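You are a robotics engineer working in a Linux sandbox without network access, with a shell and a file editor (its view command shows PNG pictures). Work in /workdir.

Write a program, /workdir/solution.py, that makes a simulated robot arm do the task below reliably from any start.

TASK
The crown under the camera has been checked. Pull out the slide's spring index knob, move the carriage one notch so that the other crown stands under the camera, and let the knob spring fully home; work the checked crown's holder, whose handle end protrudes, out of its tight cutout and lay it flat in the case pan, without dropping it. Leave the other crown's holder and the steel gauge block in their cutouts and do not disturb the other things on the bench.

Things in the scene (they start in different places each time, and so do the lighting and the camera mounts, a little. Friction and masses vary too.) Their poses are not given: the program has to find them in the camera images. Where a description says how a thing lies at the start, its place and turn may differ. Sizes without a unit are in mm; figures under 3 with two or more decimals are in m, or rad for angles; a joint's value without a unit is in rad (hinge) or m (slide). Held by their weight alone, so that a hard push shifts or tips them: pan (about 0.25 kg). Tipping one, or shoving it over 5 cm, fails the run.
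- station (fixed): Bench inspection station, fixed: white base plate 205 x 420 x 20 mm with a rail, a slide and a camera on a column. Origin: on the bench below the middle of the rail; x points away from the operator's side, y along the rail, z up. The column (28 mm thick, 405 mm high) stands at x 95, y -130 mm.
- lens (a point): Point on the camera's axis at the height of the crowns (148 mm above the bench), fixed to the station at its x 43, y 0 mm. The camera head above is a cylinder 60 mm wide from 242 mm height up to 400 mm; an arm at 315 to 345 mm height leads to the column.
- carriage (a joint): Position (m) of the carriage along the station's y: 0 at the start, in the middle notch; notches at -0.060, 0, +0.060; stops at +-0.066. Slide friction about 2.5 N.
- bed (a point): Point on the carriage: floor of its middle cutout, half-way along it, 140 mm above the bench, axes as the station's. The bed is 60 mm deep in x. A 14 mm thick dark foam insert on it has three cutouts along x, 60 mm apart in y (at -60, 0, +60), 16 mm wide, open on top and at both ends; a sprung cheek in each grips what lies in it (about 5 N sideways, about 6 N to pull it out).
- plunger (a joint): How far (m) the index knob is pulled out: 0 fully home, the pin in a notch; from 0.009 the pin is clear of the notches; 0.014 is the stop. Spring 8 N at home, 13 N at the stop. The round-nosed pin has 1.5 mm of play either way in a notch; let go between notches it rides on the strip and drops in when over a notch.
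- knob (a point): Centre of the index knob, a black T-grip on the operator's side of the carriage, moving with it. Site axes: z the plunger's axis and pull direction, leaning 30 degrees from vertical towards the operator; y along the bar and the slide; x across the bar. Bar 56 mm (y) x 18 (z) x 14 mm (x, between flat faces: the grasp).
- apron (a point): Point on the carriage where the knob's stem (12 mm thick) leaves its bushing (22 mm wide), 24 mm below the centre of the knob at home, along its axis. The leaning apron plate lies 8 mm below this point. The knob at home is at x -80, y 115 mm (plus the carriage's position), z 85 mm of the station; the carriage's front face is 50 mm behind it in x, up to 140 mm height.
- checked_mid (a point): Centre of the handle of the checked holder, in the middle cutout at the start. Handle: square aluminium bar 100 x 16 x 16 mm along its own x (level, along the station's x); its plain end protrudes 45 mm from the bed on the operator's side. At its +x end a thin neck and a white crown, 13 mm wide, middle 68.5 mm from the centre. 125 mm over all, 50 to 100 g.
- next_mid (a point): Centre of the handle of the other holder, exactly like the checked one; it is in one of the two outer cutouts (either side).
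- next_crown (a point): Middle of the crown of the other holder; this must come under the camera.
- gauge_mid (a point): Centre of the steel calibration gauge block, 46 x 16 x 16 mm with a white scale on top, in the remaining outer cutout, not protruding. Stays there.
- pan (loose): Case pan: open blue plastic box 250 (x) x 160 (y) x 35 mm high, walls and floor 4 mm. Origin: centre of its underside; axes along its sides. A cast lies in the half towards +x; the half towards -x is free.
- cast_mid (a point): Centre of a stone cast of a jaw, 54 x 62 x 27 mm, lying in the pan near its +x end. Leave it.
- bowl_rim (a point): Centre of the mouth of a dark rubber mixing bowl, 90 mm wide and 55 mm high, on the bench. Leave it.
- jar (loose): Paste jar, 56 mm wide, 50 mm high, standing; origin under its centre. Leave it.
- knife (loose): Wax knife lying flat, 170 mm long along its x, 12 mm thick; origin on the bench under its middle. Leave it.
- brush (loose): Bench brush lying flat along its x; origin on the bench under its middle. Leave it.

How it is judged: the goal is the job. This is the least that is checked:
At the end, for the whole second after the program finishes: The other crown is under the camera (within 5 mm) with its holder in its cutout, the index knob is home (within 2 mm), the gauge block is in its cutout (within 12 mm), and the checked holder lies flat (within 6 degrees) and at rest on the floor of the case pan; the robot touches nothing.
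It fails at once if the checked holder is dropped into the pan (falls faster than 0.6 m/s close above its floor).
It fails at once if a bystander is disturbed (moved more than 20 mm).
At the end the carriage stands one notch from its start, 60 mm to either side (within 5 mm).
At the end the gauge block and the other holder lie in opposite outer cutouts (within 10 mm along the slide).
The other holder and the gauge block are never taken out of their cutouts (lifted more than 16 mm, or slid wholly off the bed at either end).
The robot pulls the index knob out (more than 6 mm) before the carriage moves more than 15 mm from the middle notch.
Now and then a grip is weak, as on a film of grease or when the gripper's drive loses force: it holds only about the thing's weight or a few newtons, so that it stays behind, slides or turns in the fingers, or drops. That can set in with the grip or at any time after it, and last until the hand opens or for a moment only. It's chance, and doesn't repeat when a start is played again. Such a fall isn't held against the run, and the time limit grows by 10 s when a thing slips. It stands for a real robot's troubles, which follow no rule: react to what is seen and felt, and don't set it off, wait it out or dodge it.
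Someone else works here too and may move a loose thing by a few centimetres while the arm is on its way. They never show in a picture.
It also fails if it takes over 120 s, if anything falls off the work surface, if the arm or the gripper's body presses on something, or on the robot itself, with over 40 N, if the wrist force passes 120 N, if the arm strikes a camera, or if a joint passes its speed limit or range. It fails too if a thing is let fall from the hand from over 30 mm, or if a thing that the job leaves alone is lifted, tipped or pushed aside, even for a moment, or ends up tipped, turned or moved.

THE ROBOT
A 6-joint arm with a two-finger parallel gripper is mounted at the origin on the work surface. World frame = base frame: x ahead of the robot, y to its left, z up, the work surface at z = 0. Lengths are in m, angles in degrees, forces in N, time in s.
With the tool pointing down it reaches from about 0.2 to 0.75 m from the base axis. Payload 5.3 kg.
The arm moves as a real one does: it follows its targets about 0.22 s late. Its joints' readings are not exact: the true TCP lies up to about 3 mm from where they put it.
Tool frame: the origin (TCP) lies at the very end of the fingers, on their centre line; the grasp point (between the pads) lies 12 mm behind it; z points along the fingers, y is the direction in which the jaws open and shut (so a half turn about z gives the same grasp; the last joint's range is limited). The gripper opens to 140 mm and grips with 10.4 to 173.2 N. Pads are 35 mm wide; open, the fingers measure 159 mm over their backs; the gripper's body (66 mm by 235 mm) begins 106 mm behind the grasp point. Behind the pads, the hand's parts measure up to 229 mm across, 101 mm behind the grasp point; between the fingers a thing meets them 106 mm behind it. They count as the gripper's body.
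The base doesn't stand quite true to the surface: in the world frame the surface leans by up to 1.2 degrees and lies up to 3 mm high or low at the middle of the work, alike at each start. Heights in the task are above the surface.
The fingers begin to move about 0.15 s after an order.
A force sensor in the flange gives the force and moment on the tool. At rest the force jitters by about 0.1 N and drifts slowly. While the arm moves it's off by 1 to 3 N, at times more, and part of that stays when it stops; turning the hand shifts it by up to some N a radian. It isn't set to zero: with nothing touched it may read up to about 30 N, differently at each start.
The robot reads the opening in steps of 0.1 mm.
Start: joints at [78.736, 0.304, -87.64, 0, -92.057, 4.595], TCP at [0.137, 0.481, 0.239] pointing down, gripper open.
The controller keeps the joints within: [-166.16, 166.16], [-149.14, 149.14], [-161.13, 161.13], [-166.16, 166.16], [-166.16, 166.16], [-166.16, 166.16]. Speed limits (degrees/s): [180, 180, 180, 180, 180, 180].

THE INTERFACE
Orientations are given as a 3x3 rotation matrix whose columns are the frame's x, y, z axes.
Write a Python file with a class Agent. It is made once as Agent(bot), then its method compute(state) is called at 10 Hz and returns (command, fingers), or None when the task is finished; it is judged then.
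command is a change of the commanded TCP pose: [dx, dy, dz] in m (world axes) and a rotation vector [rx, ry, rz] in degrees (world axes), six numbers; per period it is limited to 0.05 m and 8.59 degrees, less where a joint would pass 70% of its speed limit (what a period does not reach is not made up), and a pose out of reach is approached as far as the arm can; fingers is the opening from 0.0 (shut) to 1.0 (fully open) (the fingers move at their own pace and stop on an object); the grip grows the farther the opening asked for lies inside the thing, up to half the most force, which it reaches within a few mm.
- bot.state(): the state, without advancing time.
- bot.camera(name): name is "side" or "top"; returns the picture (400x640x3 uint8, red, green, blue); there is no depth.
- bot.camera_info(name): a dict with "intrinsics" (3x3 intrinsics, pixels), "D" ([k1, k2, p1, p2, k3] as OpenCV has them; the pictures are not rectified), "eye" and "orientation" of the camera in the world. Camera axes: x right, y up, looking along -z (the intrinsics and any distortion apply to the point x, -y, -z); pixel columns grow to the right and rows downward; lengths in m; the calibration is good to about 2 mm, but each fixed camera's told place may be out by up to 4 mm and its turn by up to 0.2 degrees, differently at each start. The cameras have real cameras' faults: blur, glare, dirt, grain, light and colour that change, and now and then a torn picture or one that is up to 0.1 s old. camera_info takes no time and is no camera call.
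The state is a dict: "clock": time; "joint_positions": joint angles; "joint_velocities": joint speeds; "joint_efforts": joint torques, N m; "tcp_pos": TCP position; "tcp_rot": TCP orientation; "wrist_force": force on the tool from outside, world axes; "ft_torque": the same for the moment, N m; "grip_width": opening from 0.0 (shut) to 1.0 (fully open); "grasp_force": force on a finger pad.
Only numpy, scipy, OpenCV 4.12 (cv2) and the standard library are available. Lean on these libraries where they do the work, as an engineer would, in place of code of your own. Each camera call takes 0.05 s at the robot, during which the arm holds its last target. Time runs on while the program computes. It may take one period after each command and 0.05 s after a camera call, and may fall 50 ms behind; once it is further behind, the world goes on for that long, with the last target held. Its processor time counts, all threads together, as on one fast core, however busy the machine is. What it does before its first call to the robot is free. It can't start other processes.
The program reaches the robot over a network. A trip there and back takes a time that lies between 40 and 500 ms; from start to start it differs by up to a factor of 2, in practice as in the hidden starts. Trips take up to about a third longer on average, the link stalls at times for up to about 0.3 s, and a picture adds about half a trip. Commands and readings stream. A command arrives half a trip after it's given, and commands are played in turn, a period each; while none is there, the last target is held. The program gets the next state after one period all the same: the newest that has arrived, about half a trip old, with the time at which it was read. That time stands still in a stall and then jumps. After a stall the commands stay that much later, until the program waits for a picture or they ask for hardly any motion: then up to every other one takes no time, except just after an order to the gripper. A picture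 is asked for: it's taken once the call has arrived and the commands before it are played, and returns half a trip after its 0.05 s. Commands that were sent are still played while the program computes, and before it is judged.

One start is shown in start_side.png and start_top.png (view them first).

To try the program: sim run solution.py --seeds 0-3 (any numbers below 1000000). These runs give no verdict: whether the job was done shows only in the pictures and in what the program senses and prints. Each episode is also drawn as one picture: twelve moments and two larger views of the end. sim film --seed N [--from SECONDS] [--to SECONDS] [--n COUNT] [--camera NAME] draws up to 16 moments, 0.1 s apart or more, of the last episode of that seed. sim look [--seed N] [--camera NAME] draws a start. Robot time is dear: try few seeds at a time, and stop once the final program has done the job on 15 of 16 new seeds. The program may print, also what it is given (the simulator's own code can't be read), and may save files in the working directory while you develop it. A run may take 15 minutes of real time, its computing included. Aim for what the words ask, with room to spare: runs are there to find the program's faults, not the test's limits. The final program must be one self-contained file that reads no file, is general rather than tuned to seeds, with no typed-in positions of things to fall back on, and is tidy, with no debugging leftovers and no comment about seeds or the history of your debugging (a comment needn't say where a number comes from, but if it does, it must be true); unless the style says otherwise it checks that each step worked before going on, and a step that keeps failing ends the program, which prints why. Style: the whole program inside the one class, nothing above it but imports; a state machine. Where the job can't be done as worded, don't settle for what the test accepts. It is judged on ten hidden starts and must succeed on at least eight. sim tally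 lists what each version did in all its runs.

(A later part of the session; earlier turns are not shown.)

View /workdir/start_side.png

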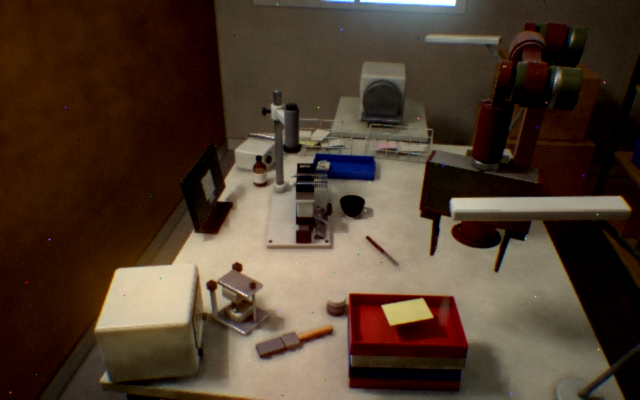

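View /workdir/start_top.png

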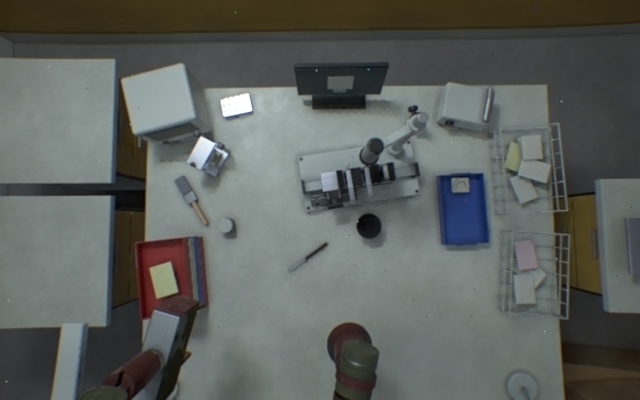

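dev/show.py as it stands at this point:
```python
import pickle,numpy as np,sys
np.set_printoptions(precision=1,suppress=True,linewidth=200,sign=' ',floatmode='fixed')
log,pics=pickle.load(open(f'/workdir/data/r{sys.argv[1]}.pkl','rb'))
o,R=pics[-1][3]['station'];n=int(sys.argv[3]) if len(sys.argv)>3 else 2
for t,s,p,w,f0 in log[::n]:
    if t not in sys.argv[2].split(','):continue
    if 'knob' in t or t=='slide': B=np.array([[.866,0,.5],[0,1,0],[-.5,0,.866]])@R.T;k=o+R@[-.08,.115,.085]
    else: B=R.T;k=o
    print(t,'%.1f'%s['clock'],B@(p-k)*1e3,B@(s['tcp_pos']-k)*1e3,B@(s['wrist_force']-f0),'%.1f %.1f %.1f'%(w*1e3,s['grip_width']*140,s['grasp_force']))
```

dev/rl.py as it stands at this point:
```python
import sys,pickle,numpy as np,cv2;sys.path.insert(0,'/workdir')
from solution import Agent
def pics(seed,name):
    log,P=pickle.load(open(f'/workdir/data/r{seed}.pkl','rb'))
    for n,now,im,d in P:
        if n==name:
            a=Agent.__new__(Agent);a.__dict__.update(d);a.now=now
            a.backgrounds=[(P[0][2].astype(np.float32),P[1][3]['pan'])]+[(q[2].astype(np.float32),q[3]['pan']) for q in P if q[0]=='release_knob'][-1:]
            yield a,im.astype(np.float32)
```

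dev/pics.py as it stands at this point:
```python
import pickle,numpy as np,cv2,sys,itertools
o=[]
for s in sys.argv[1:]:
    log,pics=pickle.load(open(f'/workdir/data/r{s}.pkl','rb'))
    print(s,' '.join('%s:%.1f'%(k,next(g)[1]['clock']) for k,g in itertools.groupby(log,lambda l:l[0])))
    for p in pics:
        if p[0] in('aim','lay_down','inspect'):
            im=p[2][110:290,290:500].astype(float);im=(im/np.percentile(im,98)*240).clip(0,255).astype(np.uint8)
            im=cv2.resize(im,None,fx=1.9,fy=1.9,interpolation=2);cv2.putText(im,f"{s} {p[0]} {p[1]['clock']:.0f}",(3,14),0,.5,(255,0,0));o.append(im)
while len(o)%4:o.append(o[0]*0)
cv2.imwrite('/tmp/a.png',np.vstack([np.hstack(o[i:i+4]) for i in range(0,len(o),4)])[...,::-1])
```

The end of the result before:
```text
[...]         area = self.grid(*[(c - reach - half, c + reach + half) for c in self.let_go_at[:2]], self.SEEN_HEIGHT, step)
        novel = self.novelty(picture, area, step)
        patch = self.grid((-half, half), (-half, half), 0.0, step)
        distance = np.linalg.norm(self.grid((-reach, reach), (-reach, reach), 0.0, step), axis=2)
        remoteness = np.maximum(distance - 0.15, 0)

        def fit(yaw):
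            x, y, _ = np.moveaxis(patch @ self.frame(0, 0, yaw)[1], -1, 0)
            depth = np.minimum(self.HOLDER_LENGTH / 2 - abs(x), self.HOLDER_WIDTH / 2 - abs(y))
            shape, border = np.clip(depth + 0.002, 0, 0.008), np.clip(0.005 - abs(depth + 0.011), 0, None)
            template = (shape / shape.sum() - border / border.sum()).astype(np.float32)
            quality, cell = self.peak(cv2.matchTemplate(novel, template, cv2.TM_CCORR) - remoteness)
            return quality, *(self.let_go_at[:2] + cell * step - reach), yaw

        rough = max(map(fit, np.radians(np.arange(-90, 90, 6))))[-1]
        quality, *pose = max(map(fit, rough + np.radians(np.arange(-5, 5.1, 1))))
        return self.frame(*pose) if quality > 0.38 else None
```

```bash
cd /workdir; python3 dev/show.py 100 slide 4; cd dev; python3 - <<'E'
from rl import *
o=[]
for s in list(range(100,108))+[8,9,10,11,12]:
  print(s,end=' ')
  for n in('slide','release_knob'):
    for a,im in pics(s,n):
        print(n[:2],'%.1f/%.1f'%(a.find_carriage(im)*1e3,(a.tcp()-a.hand_zero)@a.station[1][:,1]*1e3),end='  ')
        if s in(100,103) and len(o)<6:o.append(a.sample(im,a.at(a.station,a.grid((-.1,.07),(-.2,.14),.154,.0007)))[::-1,::-1,::-1]*1.3)
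  print()
cv2.imwrite('/tmp/a.png',np.vstack([np.hstack(o[:3]),np.hstack(o[3:])]).clip(0,255).astype(np.uint8))
E
```

View /tmp/a.png

```text
slide 22.7 [ 0.1  1.8  4.9] [ 3.9 -1.5  1.1] [  0.1  -2.5 -15.5] 6.0 13.7 86.6
slide 23.1 [ 0.1 -5.2  4.4] [ 3.9 -1.5  1.1] [ -0.2  -2.5 -15.4] 6.0 13.7 86.6
slide 23.5 [  0.1 -15.1   3.7] [ 3.9 -1.5  1.1] [  3.0   3.4 -23.8] 6.0 13.7 86.6
slide 23.8 [  0.1 -26.6   2.8] [ 3.9 -8.2  1.2] [  3.8   3.4 -19.9] 6.0 13.7 86.6
slide 24.3 [  0.1 -38.3   2.0] [  4.0 -19.7   0.9] [  1.3   3.1 -13.3] 6.0 13.7 86.6
slide 24.7 [  0.1 -48.8   1.2] [  4.0 -31.3   0.2] [  2.2   3.3 -13.7] 6.0 13.7 86.6
slide 25.1 [  0.1 -56.6   0.6] [  4.1 -43.3  -0.5] [  1.8   3.3 -13.0] 6.0 13.7 86.6
slide 25.5 [  0.1 -60.5   0.4] [  4.1 -52.8  -1.1] [  2.1   2.8 -12.8] 6.0 13.7 86.6
slide 25.9 [  0.1 -60.7   0.3] [  4.2 -59.3  -1.5] [  2.1   3.0 -12.9] 6.0 13.7 86.6
slide 26.3 [  0.1 -60.7   0.3] [  4.2 -61.6  -1.7] [  1.8   3.0 -12.6] 6.0 13.7 86.6
slide 26.7 [  0.1 -58.7   0.3] [  4.2 -61.7  -1.7] [  1.4   2.8 -12.8] 6.0 13.7 86.6
slide 27.1 [  0.1 -58.7   0.3] [  4.2 -61.7  -1.7] [  1.7   3.1 -12.9] 6.0 13.7 86.6
slide 27.5 [  0.1 -56.7   0.3] [  4.2 -61.7  -1.7] [  2.1   2.7 -12.8] 6.0 13.7 86.6
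slide 27.9 [  0.1 -56.7   0.3] [  4.2 -61.7  -1.7] [  1.5   2.7 -12.8] 6.0 13.7 86.6
slide 28.2 [  0.1 -56.7   0.3] [  4.2 -61.7  -1.7] [  1.4   2.8 -12.7] 6.0 13.7 86.6
slide 30.1 [  0.1 -59.1   0.3] [  4.2 -61.7  -1.7] [  1.3   2.6 -12.6] 6.0 13.7 86.6
slide 30.5 [  0.1 -59.1   0.3] [  4.2 -61.7  -1.7] [  1.4   2.7 -12.6] 6.0 13.7 86.5
slide 31.0 [  0.1 -57.6   0.3] [  4.2 -61.7  -1.7] [  1.7   2.6 -12.8] 6.0 13.7 86.6
slide 31.4 [  0.1 -57.6   0.3] [  4.2 -61.7  -1.7] [  1.3   2.4 -12.9] 6.0 13.7 86.6
slide 31.7 [  0.1 -56.0   0.3] [  4.2 -61.7  -1.7] [  1.6   2.7 -12.6] 6.0 13.7 86.6
slide 32.2 [  0.1 -56.0   0.3] [  4.2 -61.7  -1.7] [  1.2   2.7 -12.7] 6.0 13.7 86.6
slide 32.5 [  0.1 -56.0   0.3] [  4.1 -61.6  -1.6] [  3.4  -1.5 -12.9] 6.0 13.7 86.6
slide 34.3 [  0.1 -59.1   0.3] [  4.1 -61.7  -1.7] [  3.4  -1.5 -12.8] 6.0 13.7 86.6
slide 34.8 [  0.1 -59.1   0.3] [  4.1 -61.7  -1.7] [  3.7  -1.8 -12.3] 6.0 13.7 86.5
slide 35.1 [  0.1 -57.6   0.3] [  4.1 -61.7  -1.7] [  3.7  -1.4 -12.9] 6.0 13.7 86.6
slide 35.5 [  0.1 -57.6   0.3] [  4.1 -61.6  -1.7] [  3.9  -1.5 -13.0] 6.0 13.7 86.6
slide 36.0 [  0.1 -56.0   0.3] [  4.1 -61.6  -1.7] [  3.8  -1.3 -12.9] 6.0 13.7 86.6
slide 36.4 [  0.1 -56.0   0.3] [  4.1 -61.6  -1.7] [  3.7  -1.6 -12.8] 6.0 13.7 86.6
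slide 36.7 [  0.1 -56.0   0.3] [  4.1 -61.6  -1.7] [  3.9  -1.5 -12.9] 6.0 13.7 86.5
slide 38.6 [  0.1 -59.1   0.3] [  4.1 -61.7  -1.7] [  3.5  -1.5 -12.9] 6.0 13.7 86.6
slide 39.0 [  0.1 -59.1   0.3] [  4.1 -61.7  -1.7] [  3.4  -1.3 -12.5] 6.0 13.7 86.6
slide 39.4 [  0.1 -57.5   0.3] [  4.1 -61.7  -1.7] [  3.6  -1.0 -12.7] 6.0 13.7 86.6
slide 39.8 [  0.1 -57.5   0.3] [  4.1 -61.7  -1.7] [  3.6  -1.4 -12.6] 6.0 13.7 86.6
slide 40.2 [  0.1 -56.0   0.3] [  4.1 -61.6  -1.7] [  3.8  -1.2 -12.5] 6.0 13.7 86.6
slide 40.5 [  0.1 -56.0   0.3] [  4.1 -61.7  -1.6] [  3.6  -1.2 -12.8] 6.0 13.7 86.6
slide 41.0 [  0.1 -56.0   0.3] [  4.1 -61.7  -1.7] [  3.3  -1.0 -12.7] 6.0 13.7 86.5
100 sl -61.6/-61.6  sl -61.6/-61.6  sl -61.6/-61.6  sl -61.6/-61.6  
101 sl -59.5/-60.2  re -59.4/-59.7  
102 sl -61.1/-61.5  re -59.9/-60.2  
103 sl -57.2/-57.2  sl -60.4/-60.5  re -61.1/-59.5  
104 sl 59.7/60.3  re 58.9/59.7  
105 sl 59.5/60.0  re 59.4/60.1  
106 sl -60.0/-61.0  re -58.6/-60.1  
107 sl 59.9/60.2  re 61.2/59.9  
8 sl 59.8/60.1  re 59.6/60.0  
9 sl -59.0/-59.6  re -61.1/-59.9  
10 sl 59.7/60.3  re 59.7/60.2  
11 sl 60.3/60.3  re 60.8/60.1  
12 sl -61.1/-61.8  re -59.3/-59.9
```

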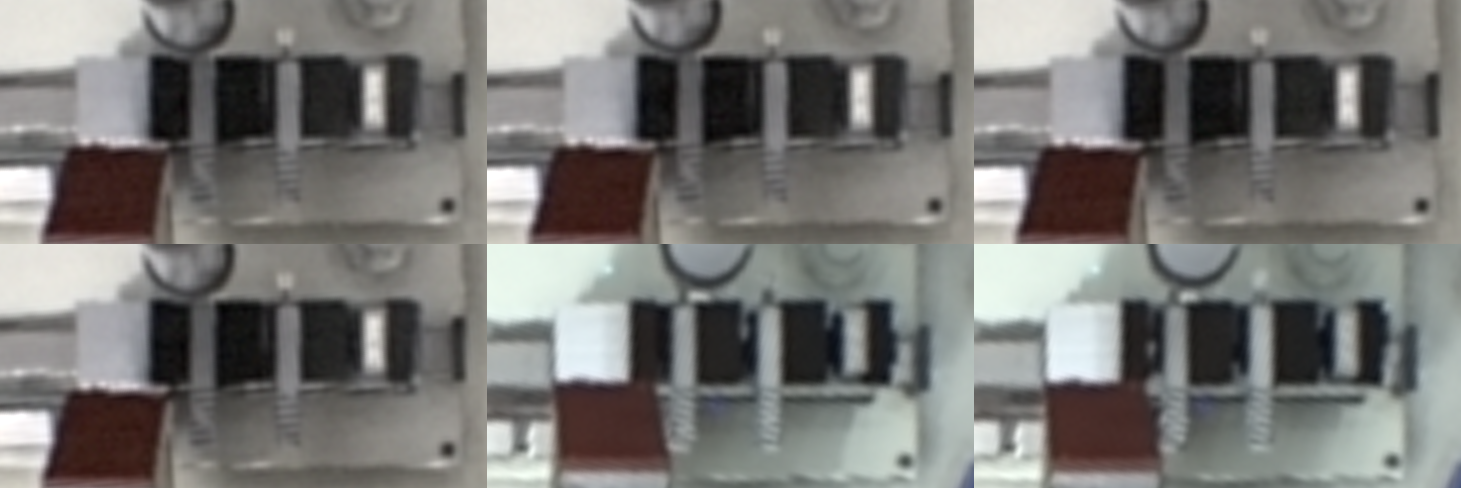

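```bash
cd /workdir; python3 dev/show.py 12 lay_down 4;python3 dev/show.py 12 extract 3; python3 dev/pics.py 12 101 106;  python3 dev/show.py 100 grip_knob,pull_knob 4 | tail -22
```

View /tmp/a.png

```text
lay_down 58.0 [  20.6 -449.9  160.0] [  22.6 -440.3  191.9] [ 0.2 -0.7 -1.1] 8.0 15.6 86.6
lay_down 58.4 [  25.1 -474.8  100.9] [  22.1 -442.2  187.5] [-0.9  0.2 -0.2] 8.0 15.6 86.6
lay_down 58.8 [  28.3 -492.4   59.3] [  26.3 -458.0  153.0] [-0.6 -0.8 -0.8] 8.0 15.6 86.6
lay_down 59.1 [  28.5 -493.3   57.0] [  30.7 -478.6  104.4] [ 0.5  0.1 -1.1] 8.0 15.6 86.6
lay_down 59.6 [  28.5 -493.3   57.0] [  34.2 -494.8   65.5] [ 0.1  0.0 -1.4] 8.0 15.6 86.6
lay_down 60.0 [  28.5 -493.3   57.0] [  33.1 -496.5   59.5] [-0.3  0.0 -0.3] 8.0 15.6 86.6
lay_down 60.4 [  28.5 -493.3   57.0] [  32.8 -496.4   59.0] [-0.3 -0.2 -0.8] 8.0 15.6 86.6
lay_down 62.9 [  28.6 -493.5   54.0] [  32.8 -496.3   58.9] [-0.4 -0.0  0.1] 8.0 15.6 86.6
lay_down 63.2 [  29.0 -494.5   37.2] [  32.8 -496.3   59.0] [-0.6 -0.1  0.1] 8.0 15.6 86.6
lay_down 63.6 [  29.3 -495.4   22.9] [  32.4 -496.2   56.8] [-0.8  0.4  0.2] 8.0 15.6 86.6
lay_down 64.0 [  29.3 -495.4   22.0] [  33.9 -496.9   37.6] [ 0.1  0.1 -0.3] 8.0 15.6 86.6
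lay_down 64.4 [  29.3 -495.4   22.0] [  34.1 -497.2   26.6] [ 0.3 -0.3 -0.5] 8.0 15.6 86.6
lay_down 64.8 [  29.3 -495.4   22.0] [  33.9 -498.5   24.3] [ 0.5  0.4  2.7] 8.0 15.6 86.6
lay_down 65.2 [  29.3 -495.4   21.0] [  33.7 -498.7   24.2] [ 0.5  0.6  3.6] 15.5 15.6 86.6
lay_down 65.6 [  29.3 -495.4   19.6] [  33.6 -498.7   24.0] [ 0.8  0.2  4.5] 15.5 15.7 53.8
lay_down 65.9 [  29.3 -495.4   18.2] [  33.3 -498.5   22.8] [-0.6 -0.3  3.7] 15.5 15.8 16.6
lay_down 66.4 [  29.3 -495.4   16.8] [  33.5 -498.6   21.3] [-0.9 -0.2  2.9] 15.5 15.8 16.6
lay_down 66.8 [  29.3 -495.4   15.4] [  33.5 -498.6   19.9] [-0.8  0.1  3.2] 15.5 15.8 16.6
lay_down 67.2 [  29.3 -495.4   14.0] [  33.5 -498.6   18.5] [-0.9 -0.4  3.2] 15.5 15.8 16.6
lay_down 67.6 [  29.3 -495.4   12.6] [  33.5 -498.6   17.1] [-0.4 -0.1  3.0] 15.5 15.8 16.6
lay_down 68.0 [  29.3 -495.4   11.2] [  33.6 -498.6   15.7] [-0.6 -0.3  3.2] 15.5 15.8 16.6
lay_down 68.4 [  29.3 -495.4    9.8] [  33.5 -498.5   14.3] [-0.8 -0.1  3.4] 15.5 15.8 16.6
lay_down 68.8 [  29.3 -495.4    8.4] [  33.6 -498.5   13.2] [-0.8 -0.4  3.5] 15.5 15.8 16.6
lay_down 69.2 [  29.3 -495.4    7.0] [  33.6 -498.5   11.6] [-0.7 -0.5  4.2] 15.5 15.8 16.6
lay_down 69.6 [  29.3 -495.4    5.6] [  33.6 -498.5   10.4] [-0.8 -0.1  3.9] 15.5 15.8 16.6
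lay_down 70.0 [  29.3 -495.4    4.2] [  33.5 -498.5    9.2] [-0.9  0.0  7.0] 15.5 15.8 16.7
extract 44.4 [-57.3 -59.6 143.3] [-53.1 -62.6 144.4] [ 2.0 -0.7 -5.2] 8.0 15.6 86.6
extract 44.6 [-61.3 -59.6 146.0] [-53.1 -62.6 144.5] [ 1.8 -0.7 -4.7] 8.0 15.6 86.6
extract 45.0 [-70.9 -59.6 146.0] [-53.1 -62.6 144.6] [ 1.6 -0.2 -5.1] 8.0 15.6 86.6
extract 45.2 [-83.1 -59.6 146.0] [-53.2 -62.6 145.5] [ 0.5 -0.1 -5.8] 8.0 15.6 86.6
extract 45.6 [-95.9 -59.6 146.0] [-57.7 -63.2 149.0] [ 6.4  2.6 -1.7] 8.0 15.6 86.5
extract 45.9 [-107.5  -59.6  146.0] [-67.6 -63.1 149.4] [ 5.8  1.0 -1.3] 8.0 15.6 86.5
extract 46.1 [-115.8  -59.6  146.0] [-80.2 -63.0 149.3] [ 5.5 -0.3 -0.9] 8.0 15.6 86.6
extract 46.5 [-119.0  -59.6  146.0] [-95.9 -63.0 148.6] [ 4.0 -0.8 -0.5] 8.0 15.6 86.6
extract 46.7 [-132.9  -59.5  154.0] [-105.4  -62.9  147.9] [ 2.6 -2.9 -0.7] 8.0 15.6 86.6
extract 47.1 [-162.2  -59.4  171.0] [-113.7  -62.4  147.8] [ 1.0 -2.7 -1.2] 8.0 15.6 86.6
extract 47.3 [-188.4  -59.3  186.2] [-118.8  -62.3  150.0] [ 1.1 -0.7 -1.4] 8.0 15.6 86.6
12 survey:0.0 touch_knob:0.0 grip_knob:11.3 pull_knob:18.6 slide:21.4 seat_knob:27.2 release_knob:31.6 grip_holder:35.0 extract:44.4 carry:47.7 aim:51.8 carry:51.8 aim:55.6 lay_down:55.7 release_holder:70.2 inspect:73.4
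101 survey:0.0 touch_knob:0.0 grip_knob:10.2 pull_knob:17.4 slide:19.0 seat_knob:22.9 release_knob:26.4 grip_holder:28.9 extract:38.3 carry:41.6 aim:44.1 lay_down:44.1 release_holder:55.9 inspect:58.4
106 survey:0.0 touch_knob:0.0 grip_knob:11.3 pull_knob:18.5 slide:20.9 seat_knob:24.9 release_knob:28.5 grip_holder:31.0 extract:39.4 carry:42.4 aim:45.3 lay_down:45.5 release_holder:56.8 inspect:59.3
grip_knob 13.9 [ -0.0  -0.0 -12.0] [  0.3   0.3 -13.0] [ 0.4  0.3  0.2] 32.3 44.0 0.0
grip_knob 14.3 [ -0.0  -0.0 -12.0] [  0.3   0.3 -13.0] [-0.2 -0.0  0.3] 28.7 34.3 0.0
grip_knob 14.7 [ -0.0  -0.0 -12.0] [  0.3   0.3 -13.0] [-0.0  0.2  0.0] 25.1 30.7 0.0
grip_knob 15.1 [ -0.0  -0.0 -12.0] [  0.3   0.3 -13.0] [ 0.2 -0.1  0.1] 21.5 27.2 0.0
grip_knob 15.5 [ -0.0  -0.0 -12.0] [  0.3   0.3 -13.0] [ 0.0 -0.2  0.3] 17.9 23.5 0.0
grip_knob 15.9 [  1.8  -0.0 -12.0] [  0.7   0.2 -13.0] [ 3.1  1.3 -2.0] 21.9 19.9 1.2
grip_knob 16.3 [  3.7  -0.0 -12.0] [  2.3   0.3 -13.0] [10.6  0.6 -4.2] 21.9 16.6 5.0
grip_knob 16.7 [  3.7  -0.0 -12.0] [  1.7  -1.7 -14.9] [ 0.1 -0.0 -0.9] 21.9 21.9 0.0
grip_knob 17.1 [  3.7  -0.0 -12.0] [  4.2   1.1 -13.2] [-0.2  0.2 -0.4] 21.9 21.9 0.0
grip_knob 17.5 [  3.7  -0.0 -12.0] [  4.1   0.4 -13.0] [ 0.3  0.3 -0.8] 21.9 21.9 0.0
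grip_knob 17.9 [  3.7  -0.0 -12.0] [  4.0   0.3 -13.0] [ 0.1 -0.0 -0.6] 6.0 21.9 0.0
grip_knob 18.3 [  3.7  -0.0 -12.0] [  3.6   0.3 -13.0] [-0.1 -0.6  1.4] 6.0 13.7 86.6
pull_knob 18.6 [ 0.0  0.2 -4.8] [  3.6   0.3 -13.0] [ 0.0 -0.6  1.4] 6.0 13.7 86.6
pull_knob 19.1 [ 0.1  0.3  2.3] [  3.6  -0.7 -12.9] [ 4.3  2.9 -8.9] 6.0 13.7 86.6
pull_knob 19.5 [ 0.1  0.3  2.3] [ 3.7 -1.5 -7.4] [  3.8   7.4 -11.3] 6.0 13.7 86.6
pull_knob 19.8 [ 0.1  0.3  2.3] [ 3.8 -3.4 -3.9] [  6.3   2.6 -12.2] 6.0 13.7 86.6
pull_knob 20.3 [ 0.1  0.3  5.1] [ 3.7 -3.5 -3.8] [  6.1   2.9 -12.6] 6.0 13.7 86.6
pull_knob 20.7 [ 0.1  0.3  5.1] [ 3.8 -3.8 -2.9] [  5.9   2.9 -12.5] 6.0 13.7 86.6
pull_knob 21.1 [ 0.1  0.3  5.1] [ 3.8 -3.8 -1.2] [  6.7   1.9 -13.5] 6.0 13.7 86.6
pull_knob 21.5 [ 0.1  4.5  5.1] [ 3.8 -3.8 -1.1] [  6.8   1.9 -13.5] 6.0 13.7 86.6
pull_knob 21.9 [ 0.1  4.5  5.1] [ 3.9 -3.4 -0.2] [  2.9  -2.9 -13.5] 6.0 13.7 86.6
pull_knob 22.3 [ 0.1  4.5  5.1] [ 3.9 -1.5  1.1] [  0.0  -2.5 -15.2] 6.0 13.7 86.6
```

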